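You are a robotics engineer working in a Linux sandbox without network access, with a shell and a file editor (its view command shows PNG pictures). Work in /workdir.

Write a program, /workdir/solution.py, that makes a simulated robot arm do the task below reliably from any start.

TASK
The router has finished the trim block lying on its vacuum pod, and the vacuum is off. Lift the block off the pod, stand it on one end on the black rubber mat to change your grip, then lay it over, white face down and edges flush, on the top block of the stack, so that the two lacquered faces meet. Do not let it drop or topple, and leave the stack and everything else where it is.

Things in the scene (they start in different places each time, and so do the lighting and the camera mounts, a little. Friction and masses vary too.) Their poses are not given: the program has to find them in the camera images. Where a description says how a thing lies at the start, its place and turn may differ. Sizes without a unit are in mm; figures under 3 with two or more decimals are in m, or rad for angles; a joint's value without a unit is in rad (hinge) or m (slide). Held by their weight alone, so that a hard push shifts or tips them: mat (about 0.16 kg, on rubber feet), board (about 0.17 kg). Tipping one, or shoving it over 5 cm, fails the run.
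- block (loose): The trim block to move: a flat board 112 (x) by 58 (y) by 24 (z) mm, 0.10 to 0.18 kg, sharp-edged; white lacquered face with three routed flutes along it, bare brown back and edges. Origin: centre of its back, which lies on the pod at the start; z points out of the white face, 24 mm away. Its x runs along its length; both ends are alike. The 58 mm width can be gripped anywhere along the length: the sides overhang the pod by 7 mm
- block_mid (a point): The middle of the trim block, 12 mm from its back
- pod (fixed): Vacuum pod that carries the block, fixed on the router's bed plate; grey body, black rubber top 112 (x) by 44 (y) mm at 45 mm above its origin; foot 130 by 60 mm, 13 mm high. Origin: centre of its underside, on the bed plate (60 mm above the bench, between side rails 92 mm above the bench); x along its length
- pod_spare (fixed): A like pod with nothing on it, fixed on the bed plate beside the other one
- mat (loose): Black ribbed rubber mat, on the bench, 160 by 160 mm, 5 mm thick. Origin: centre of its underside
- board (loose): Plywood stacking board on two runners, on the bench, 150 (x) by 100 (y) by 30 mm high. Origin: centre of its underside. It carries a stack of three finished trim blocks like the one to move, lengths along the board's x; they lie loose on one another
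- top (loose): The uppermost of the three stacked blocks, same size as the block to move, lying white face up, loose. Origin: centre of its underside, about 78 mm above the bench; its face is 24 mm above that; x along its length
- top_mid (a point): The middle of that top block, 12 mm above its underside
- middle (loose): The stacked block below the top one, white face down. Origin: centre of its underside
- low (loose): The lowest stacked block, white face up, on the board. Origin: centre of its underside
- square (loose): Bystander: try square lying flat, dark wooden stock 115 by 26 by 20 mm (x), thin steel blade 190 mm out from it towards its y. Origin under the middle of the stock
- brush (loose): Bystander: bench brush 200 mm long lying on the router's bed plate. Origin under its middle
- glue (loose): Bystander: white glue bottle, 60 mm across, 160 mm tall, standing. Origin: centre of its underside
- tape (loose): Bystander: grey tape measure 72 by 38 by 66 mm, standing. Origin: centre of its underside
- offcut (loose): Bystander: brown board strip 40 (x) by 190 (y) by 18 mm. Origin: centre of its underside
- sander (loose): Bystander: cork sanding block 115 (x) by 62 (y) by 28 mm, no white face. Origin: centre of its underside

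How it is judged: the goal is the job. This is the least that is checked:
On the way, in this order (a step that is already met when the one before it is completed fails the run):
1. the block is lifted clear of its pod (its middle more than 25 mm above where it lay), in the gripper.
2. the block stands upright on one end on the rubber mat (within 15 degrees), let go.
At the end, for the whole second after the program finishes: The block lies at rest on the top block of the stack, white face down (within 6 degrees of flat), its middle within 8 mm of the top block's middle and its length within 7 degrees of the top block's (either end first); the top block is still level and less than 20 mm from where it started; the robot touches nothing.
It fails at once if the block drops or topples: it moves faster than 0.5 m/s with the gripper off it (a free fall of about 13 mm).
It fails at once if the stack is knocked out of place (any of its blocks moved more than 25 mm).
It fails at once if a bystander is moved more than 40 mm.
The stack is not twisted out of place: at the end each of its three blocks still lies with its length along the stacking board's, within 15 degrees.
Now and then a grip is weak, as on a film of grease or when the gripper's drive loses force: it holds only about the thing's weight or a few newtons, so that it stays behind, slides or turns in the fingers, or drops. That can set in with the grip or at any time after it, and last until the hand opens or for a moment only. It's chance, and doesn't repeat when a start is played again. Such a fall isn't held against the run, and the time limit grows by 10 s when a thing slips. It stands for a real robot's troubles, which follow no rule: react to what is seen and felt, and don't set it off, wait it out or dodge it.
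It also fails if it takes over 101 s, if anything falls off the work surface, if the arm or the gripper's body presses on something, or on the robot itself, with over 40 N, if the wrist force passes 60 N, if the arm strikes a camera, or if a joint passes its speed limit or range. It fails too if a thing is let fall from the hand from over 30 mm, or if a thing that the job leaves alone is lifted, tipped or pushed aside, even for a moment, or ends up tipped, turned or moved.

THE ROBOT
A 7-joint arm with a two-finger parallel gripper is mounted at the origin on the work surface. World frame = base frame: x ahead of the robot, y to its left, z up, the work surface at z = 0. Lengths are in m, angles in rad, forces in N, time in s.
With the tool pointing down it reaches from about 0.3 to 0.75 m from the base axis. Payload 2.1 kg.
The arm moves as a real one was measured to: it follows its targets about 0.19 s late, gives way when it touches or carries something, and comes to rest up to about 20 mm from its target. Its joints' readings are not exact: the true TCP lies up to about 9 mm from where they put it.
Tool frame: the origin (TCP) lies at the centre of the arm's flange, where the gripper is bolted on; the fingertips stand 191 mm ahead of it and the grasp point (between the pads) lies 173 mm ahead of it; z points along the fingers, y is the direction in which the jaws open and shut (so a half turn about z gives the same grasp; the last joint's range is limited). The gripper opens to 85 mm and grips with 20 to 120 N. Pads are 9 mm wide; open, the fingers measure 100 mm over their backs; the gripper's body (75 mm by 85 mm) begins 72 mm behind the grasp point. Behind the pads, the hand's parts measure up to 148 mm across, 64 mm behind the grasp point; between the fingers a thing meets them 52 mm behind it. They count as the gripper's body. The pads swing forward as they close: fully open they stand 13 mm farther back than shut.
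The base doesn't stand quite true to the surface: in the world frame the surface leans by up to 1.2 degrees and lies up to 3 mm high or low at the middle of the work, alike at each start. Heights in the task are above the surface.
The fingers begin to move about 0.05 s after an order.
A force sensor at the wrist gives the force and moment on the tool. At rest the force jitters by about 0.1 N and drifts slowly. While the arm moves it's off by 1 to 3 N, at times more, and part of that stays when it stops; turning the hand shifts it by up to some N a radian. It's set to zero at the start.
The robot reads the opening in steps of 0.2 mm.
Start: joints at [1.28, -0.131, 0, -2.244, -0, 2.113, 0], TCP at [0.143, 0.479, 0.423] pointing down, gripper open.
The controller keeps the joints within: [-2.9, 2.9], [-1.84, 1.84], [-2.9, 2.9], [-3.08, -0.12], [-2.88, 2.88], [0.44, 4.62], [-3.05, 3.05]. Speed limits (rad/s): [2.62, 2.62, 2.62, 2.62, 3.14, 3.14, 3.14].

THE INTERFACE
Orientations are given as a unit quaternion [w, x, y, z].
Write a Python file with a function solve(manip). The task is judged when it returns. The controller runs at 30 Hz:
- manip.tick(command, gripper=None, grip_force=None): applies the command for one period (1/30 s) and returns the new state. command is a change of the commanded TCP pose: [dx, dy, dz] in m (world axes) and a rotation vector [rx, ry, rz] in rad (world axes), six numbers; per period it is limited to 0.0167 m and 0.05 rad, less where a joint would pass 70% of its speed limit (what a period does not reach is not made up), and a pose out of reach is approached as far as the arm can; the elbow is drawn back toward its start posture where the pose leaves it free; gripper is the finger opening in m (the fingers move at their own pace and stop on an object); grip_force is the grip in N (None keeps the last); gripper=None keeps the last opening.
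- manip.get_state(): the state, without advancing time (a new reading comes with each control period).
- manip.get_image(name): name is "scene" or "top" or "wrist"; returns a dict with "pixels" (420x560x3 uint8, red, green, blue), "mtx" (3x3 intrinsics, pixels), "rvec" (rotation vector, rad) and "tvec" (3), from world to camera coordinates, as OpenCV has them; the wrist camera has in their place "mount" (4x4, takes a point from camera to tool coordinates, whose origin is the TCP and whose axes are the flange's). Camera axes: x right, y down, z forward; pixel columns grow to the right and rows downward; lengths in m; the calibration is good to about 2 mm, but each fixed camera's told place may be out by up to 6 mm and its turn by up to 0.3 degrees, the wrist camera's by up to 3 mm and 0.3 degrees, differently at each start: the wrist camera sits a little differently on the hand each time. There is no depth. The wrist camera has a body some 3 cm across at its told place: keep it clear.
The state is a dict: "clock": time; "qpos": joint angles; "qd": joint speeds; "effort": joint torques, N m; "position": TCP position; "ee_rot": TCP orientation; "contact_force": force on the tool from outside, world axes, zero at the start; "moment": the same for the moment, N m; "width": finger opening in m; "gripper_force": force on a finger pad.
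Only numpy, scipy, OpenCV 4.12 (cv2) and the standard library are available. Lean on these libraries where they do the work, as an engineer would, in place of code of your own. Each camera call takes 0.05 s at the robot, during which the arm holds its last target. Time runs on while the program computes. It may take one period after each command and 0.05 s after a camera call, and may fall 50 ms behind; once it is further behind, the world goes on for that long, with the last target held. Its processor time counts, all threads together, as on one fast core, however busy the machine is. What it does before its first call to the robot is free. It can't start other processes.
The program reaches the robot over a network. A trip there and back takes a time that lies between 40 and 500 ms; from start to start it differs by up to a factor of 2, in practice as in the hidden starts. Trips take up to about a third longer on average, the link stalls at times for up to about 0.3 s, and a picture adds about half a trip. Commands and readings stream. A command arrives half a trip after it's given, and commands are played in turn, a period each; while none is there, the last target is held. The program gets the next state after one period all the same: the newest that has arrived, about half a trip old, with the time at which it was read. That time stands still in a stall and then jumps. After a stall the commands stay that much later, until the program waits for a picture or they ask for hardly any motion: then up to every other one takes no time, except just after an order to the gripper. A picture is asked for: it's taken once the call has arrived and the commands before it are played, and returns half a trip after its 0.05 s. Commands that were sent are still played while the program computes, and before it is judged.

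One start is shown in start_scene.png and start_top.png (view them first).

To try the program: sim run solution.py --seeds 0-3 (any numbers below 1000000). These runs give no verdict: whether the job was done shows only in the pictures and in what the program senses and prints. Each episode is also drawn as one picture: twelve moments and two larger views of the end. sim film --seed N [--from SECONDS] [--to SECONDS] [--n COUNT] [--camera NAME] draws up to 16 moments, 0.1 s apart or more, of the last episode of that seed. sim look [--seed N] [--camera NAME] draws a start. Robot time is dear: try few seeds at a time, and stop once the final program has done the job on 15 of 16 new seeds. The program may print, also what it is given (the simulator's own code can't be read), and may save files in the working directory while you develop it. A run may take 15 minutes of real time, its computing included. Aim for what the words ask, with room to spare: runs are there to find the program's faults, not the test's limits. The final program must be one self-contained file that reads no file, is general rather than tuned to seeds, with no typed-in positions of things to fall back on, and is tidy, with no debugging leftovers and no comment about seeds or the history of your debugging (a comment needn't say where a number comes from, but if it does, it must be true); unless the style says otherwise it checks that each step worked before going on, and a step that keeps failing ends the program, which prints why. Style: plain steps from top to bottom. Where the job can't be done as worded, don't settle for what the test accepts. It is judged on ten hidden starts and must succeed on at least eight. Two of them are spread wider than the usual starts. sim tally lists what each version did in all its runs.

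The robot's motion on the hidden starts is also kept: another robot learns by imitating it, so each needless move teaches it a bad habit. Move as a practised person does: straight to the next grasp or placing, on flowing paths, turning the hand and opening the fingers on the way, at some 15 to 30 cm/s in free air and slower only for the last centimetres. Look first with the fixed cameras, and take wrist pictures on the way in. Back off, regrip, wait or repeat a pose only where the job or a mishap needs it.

View /workdir/start_scene.png

View /workdir/start_top.png

```bash
cd /workdir; ls -la; sim --help; sim run --help; sim look --help; sim film --help; nproc; python3 -V
```

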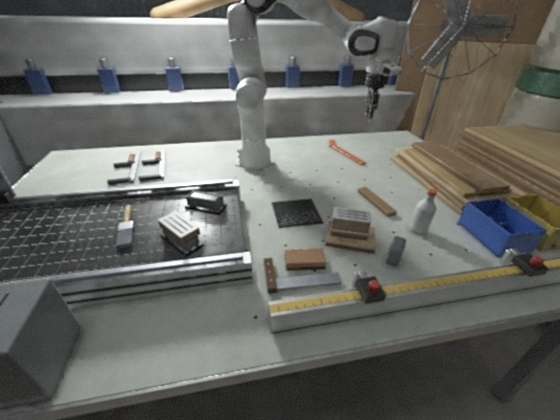

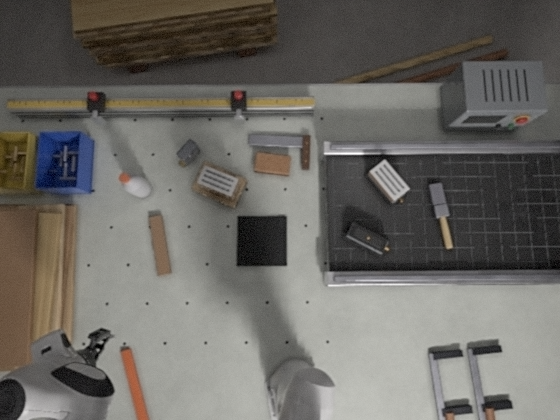

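```text
total 660
drwxr-xr-x  3 agent agent   4096 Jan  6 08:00 .
drwxr-xr-x 23 root  root    4096 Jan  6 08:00 ..
drwxr-xr-x  2 agent agent   4096 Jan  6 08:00 pics
-rw-r--r--  1 agent agent 324876 Jan  1  1970 start_scene.png
-rw-r--r--  1 agent agent 331897 Jan  1  1970 start_top.png
usage: sim [-h] {run,look,film,tally} ...

positional arguments:
  {run,look,film,tally}

options:
  -h, --help            show this help message and exit
usage: sim run [-h] [--seeds SEEDS] [--film] program

positional arguments:
  program

options:
  -h, --help     show this help message and exit
  --seeds SEEDS
  --film
usage: sim look [-h] [--seed SEED] [--camera CAMERA]

options:
  -h, --help       show this help message and exit
  --seed SEED
  --camera CAMERA
usage: sim film [-h] [--seed SEED] [--from START] [--to STOP] [--n N]
                [--camera CAMERA]

options:
  -h, --help       show this help message and exit
  --seed SEED
  --from START
  --to STOP
  --n N
  --camera CAMERA
4
Python 3.13.15
```

```bash
cd /workdir; mkdir -p data; cat > grab.py <<'E'
import numpy as np, cv2, pickle, time, os
def solve(manip):
    d={}
    s=manip.get_state()
    for n in ["scene","top","wrist"]:
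        d[n]=manip.get_image(n)
        print(n, manip.get_state()["clock"])
    d["state"]=s
    k=len([f for f in os.listdir("data") if f.startswith("start")])
    print(s)
    for n in ["scene","top","wrist"]:
        print(n,{a:np.round(b,4).tolist() for a,b in d[n].items() if a!="pixels"})
    pickle.dump(d,open(f"data/start_{int(time.time()*1000)%100000000}_{np.random.randint(1000)}.pkl","wb"))
E
time sim run grab.py --seeds 0-1; ls data pics; sim tally
```

```text
seed 0: ran (3.2 s)
  peaks (forces smoothed over 0.04 s; joint_speed as a share of its limit): {'wrist_N': 0.04, 'joint_speed': 0.0}
  printed:
    scene 0.425
    top 1.05
    wrist 1.7167
    {'clock': 0.0, 'qpos': array([ 1.27996943e+00, -1.28356757e-01,  4.09971968e-05, -2.24483227e+00,
           -8.36870147e-08,  2.11258497e+00,  5.77688414e-05]), 'qd': array([-8.89138327e-04, -5.25853163e-04, -6.32720696e-04, -2.75001165e-04,
            2.96531193e-04,  1.62557313e-03,  2.75752122e-05]), 'effort': array([-4.20350595e-01, -2.67604538e+01, -5.83025500e-01,  2.35531813e+01,
            6.77746473e-01,  2.51481472e+00, -1.55964460e-02]), 'position': array([0.143354  , 0.47901507, 0.42081668]), 'ee_rot': array([ 0.00116389,  0.80210847,  0.5971752 , -0.00155867]), 'contact_force': array([0., 0., 0.]), 'moment': array([-0.00192328, -0.00124405, -0.00289292]), 'gripper_force': 0.0, 'width': 0.085466}
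    scene {'mtx': [[288.829, 0.0, 280.9912], [0.0, 288.829, 208.6466], [0.0, 0.0, 1.0]], 'rvec': [1.8106, 1.4054, -0.7222], 'tvec': [-0.1703, -0.217, 1.3802]}
    top {'mtx': [[389.4222, 0.0, 277.8897], [0.0, 389.4222, 210.6224], [0.0, 0.0, 1.0]], 'rvec': [2.1448, -2.16, 0.1514], 'tvec': [0.0313, 0.5403, 1.1603]}
    wrist {'mtx': [[344.9598, 0.0, 275.2796], [0.0, 344.9598, 203.5298], [0.0, 0.0, 1.0]], 'mount': [[-0.0011, 0.967, 0.2546, -0.0719], [-1.0, -0.0014, 0.0012, -0.0185], [0.0015, -0.2546, 0.967, 0.0186], [0.0, 0.0, 0.0, 1.0]]}
seed 1: ran (2.41 s)
  peaks (forces smoothed over 0.04 s; joint_speed as a share of its limit): {'wrist_N': 0.04, 'joint_speed': 0.0}
  printed:
    scene 0.2667
    top 0.625
    wrist 1.0083
    {'clock': 0.0, 'qpos': array([ 1.28000645e+00, -1.28322828e-01, -1.06334465e-05, -2.24486913e+00,
            1.03746084e-05,  2.11268290e+00, -1.54080930e-05]), 'qd': array([-0.00076209, -0.00020318,  0.00102493,  0.00047664,  0.00040559,
            0.00096607,  0.0002765 ]), 'effort': array([-4.19676526e-01, -2.67554381e+01, -5.80614263e-01,  2.35591519e+01,
            6.82214409e-01,  2.51674111e+00, -1.56749786e-02]), 'position': array([0.14336226, 0.4790176 , 0.42079139]), 'ee_rot': array([ 0.00114948,  0.80209248,  0.59719671, -0.00155248]), 'contact_force': array([0., 0., 0.]), 'moment': array([ 0.00285476, -0.00653157,  0.00193243]), 'gripper_force': 0.0, 'width': 0.085466}
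    scene {'mtx': [[288.829, 0.0, 280.9912], [0.0, 288.829, 208.6466], [0.0, 0.0, 1.0]], 'rvec': [1.803, 1.35, -0.7202], 'tvec': [-0.1969, -0.2026, 1.3662]}
    top {'mtx': [[389.4222, 0.0, 277.8897], [0.0, 389.4222, 210.6224], [0.0, 0.0, 1.0]], 'rvec': [2.1238, -2.1671, 0.1554], 'tvec': [0.0533, 0.5359, 1.179]}
    wrist {'mtx': [[344.9598, 0.0, 275.2796], [0.0, 344.9598, 203.5298], [0.0, 0.0, 1.0]], 'mount': [[-0.0011, 0.967, 0.2546, -0.0719], [-1.0, -0.0014, 0.0012, -0.0185], [0.0015, -0.2546, 0.967, 0.0186], [0.0, 0.0, 0.0, 1.0]]}
2 run
data:
start_22457888_15.pkl
start_22458254_307.pkl

pics:
version 1, grab.py: 2 runs, on seeds 0-1; peak wrist force 0 N, highest fall 0 mm, largest shift of a thing to be left alone 0 mm
The program as it stands hasn't run.

real	0m6.060s
user	0m0.031s
sys	0m0.004s
```

```bash
cd /workdir; sim look --seed 2; sim look --seed 3 --camera top; sim look --seed 3 --camera wrist; ls pics; cat > v.py <<'E'
import pickle,glob,cv2,numpy as np
fs=sorted(glob.glob('data/start_*'))
rows=[]
for f in fs:
    d=pickle.load(open(f,'rb'))
    rows.append(np.hstack([d[n]['pixels'][:,:,::-1] for n in ['scene','top','wrist']]))
    for n in ['scene','top']:
        R=cv2.Rodrigues(np.array(d[n]['rvec']))[0]; print(n,-R.T@np.array(d[n]['tvec']).ravel(), R[2])
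cv2.imwrite('a.png',np.vstack(rows))
E
python3 v.py
```

View /workdir/a.png

```text
picture: /workdir/pics/look_1.png
picture: /workdir/pics/look_2.png
picture: /workdir/pics/look_3.png
look_1.png
look_2.png
look_3.png
scene [ 1.25375587 -0.16588326  0.58901097] [-0.79802571  0.23667835 -0.55420061]
top [0.36033058 0.0432002  1.24431668] [ 1.44893875e-01 -6.18559128e-04 -9.89447008e-01]
scene [ 1.25160527 -0.14441675  0.62739748] [-0.78754203  0.20141566 -0.58241676]
top [0.37748158 0.03259852 1.2229816 ] [ 0.13620879 -0.00428111 -0.9906709 ]
```

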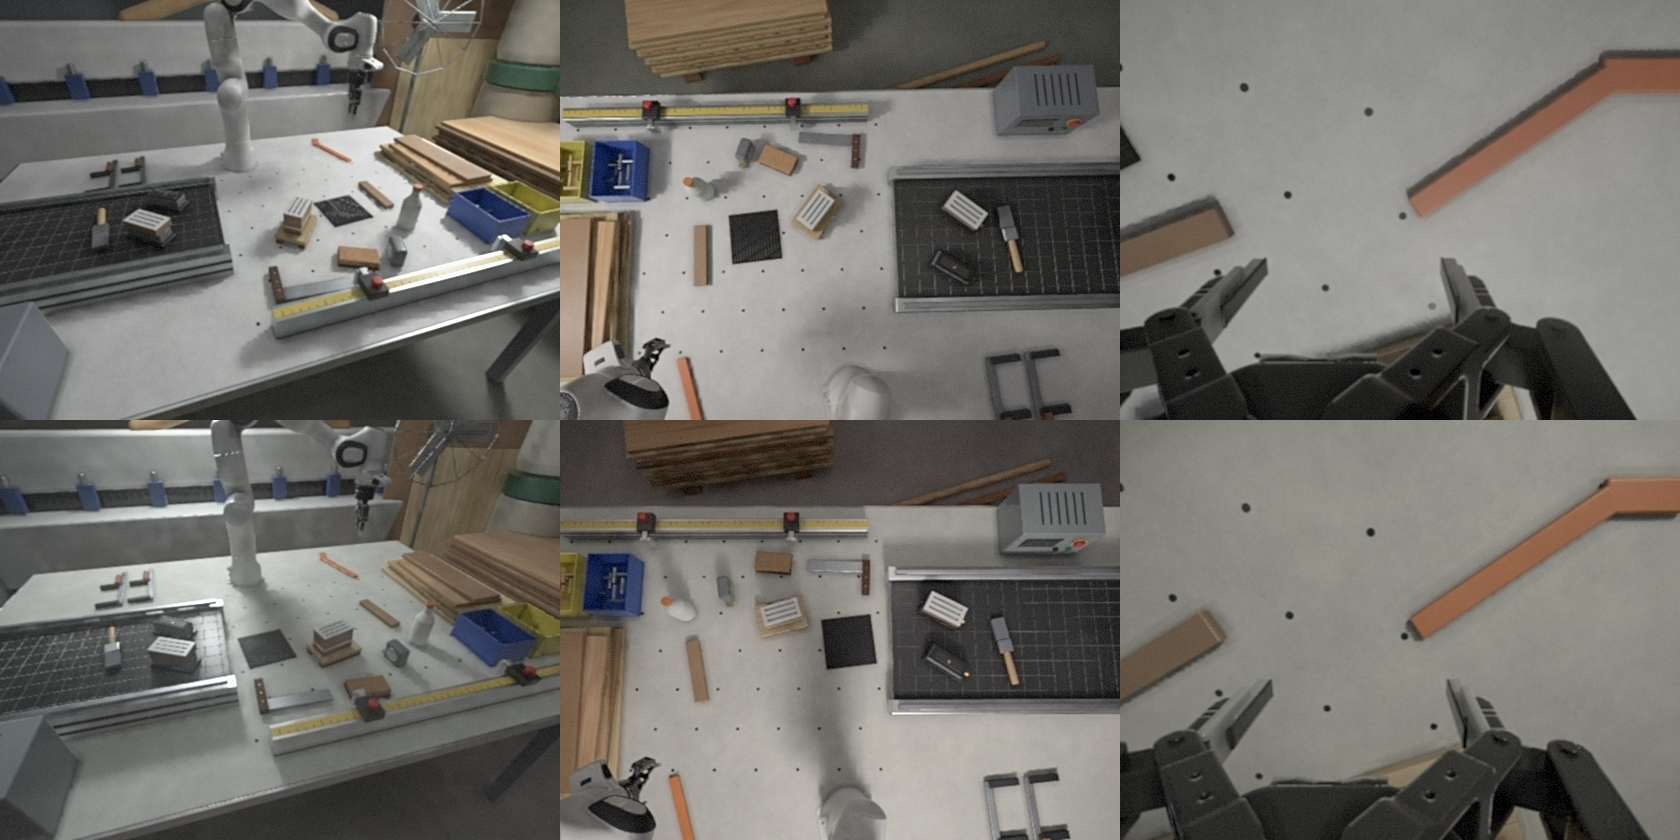

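```bash
cd /workdir; rm data/*; cat > grab.py <<'E'
import numpy as np, pickle, time, os
def solve(manip):
    d={"state":manip.get_state()}
    for n in ["scene","top"]:
        d[n]=manip.get_image(n)
    pickle.dump(d,open(f"data/start_{int(abs(d['top']['tvec'][0])*1e6):06d}.pkl","wb"))
    print(int(abs(d['top']['tvec'][0])*1e6), manip.get_state()["clock"])
E
sim run grab.py --seeds 0-15 | grep -v peaks | grep -v printed | paste - - | tee seeds.txt
python3 - <<'E'
import re,os
for l in open('seeds.txt'):
    m=re.match(r'seed (\d+).*\t\s+(\d+) ',l)
    if m: os.rename(f'data/start_{int(m[2]):06d}.pkl',f'data/s{int(m[1]):03d}.pkl')
import pickle,glob,cv2,numpy as np
ims=[pickle.load(open(f,'rb'))['top']['pixels'][70:330,20:520,::-1] for f in sorted(glob.glob('data/s0*'))]
cv2.imwrite('a.png',np.vstack([np.hstack(ims[i:i+4]) for i in range(0,16,4)]))
E
```

View /workdir/a.png

```text
seed 0: ran (2.55 s)	    31281 1.05
seed 1: ran (2.04 s)	    53256 0.625
seed 2: ran (2.2 s)	    19203 0.7667
seed 3: ran (2.25 s)	    42271 0.8
seed 4: ran (2.26 s)	    41655 0.8167
seed 5: ran (2.41 s)	    38129 0.9333
seed 6: ran (2.0 s)	    18586 0.6
seed 7: ran (2.32 s)	    37133 0.8583
seed 8: ran (2.27 s)	    6181 0.825
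seed 9: ran (2.48 s)	    49410 1.0
seed 10: ran (2.39 s)	    11058 0.9083
seed 11: ran (2.37 s)	    53811 0.8917
seed 12: ran (2.29 s)	    27841 0.85
seed 13: ran (2.09 s)	    46578 0.6833
seed 14: ran (2.12 s)	    19675 0.6917
seed 15: ran (2.28 s)	    45473 0.825
16 run
```

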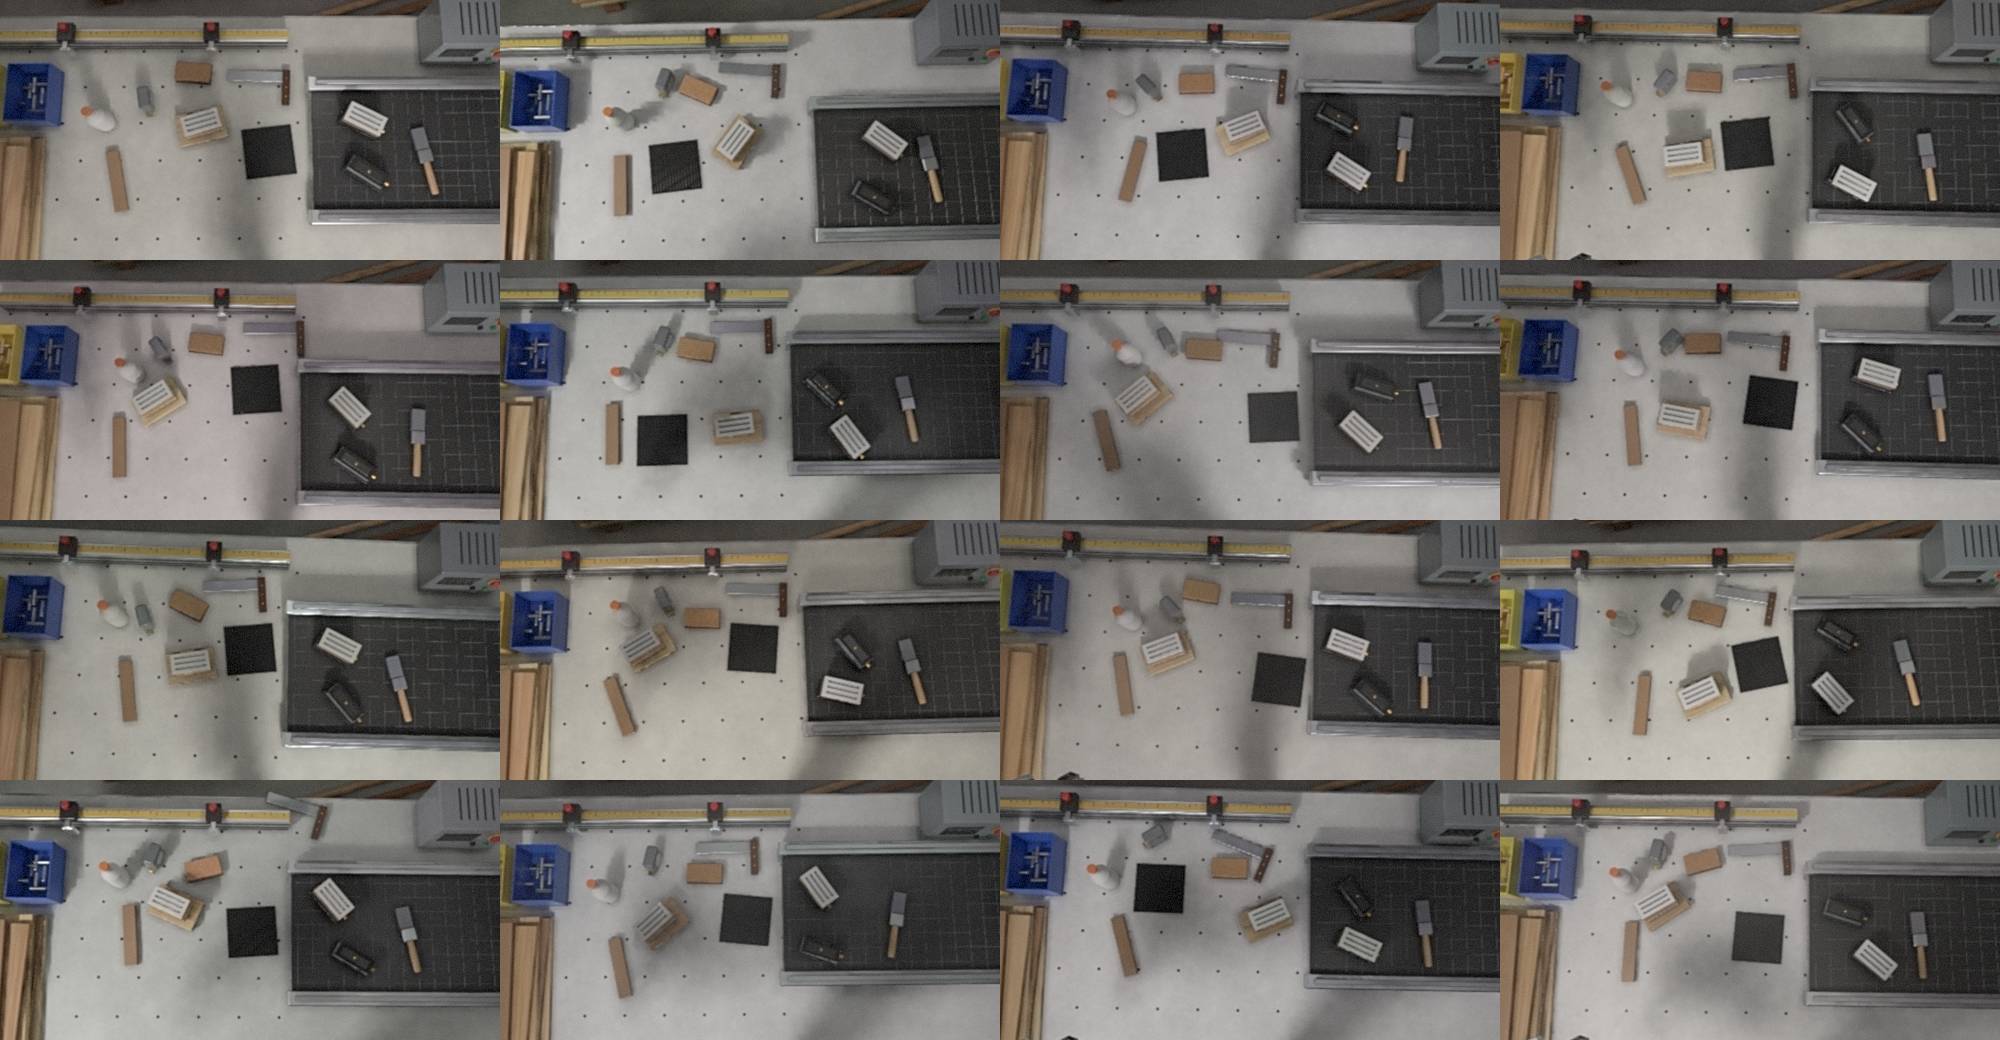

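```bash
cd /workdir; python3 - <<'E'
import pickle,glob,cv2,numpy as np
r=[]
for s in [4,13]:
    d=pickle.load(open(f'data/s{s:03d}.pkl','rb'))
    a=cv2.resize(d['top']['pixels'][110:290,100:440,::-1],None,fx=3,fy=3,interpolation=cv2.INTER_CUBIC)
    b=cv2.resize(d['scene']['pixels'][140:320,110:450,::-1],None,fx=3,fy=3,interpolation=cv2.INTER_CUBIC)
    r.append(np.hstack([a,b]))
cv2.imwrite('a.png',np.vstack(r))
E
```

View /workdir/a.png

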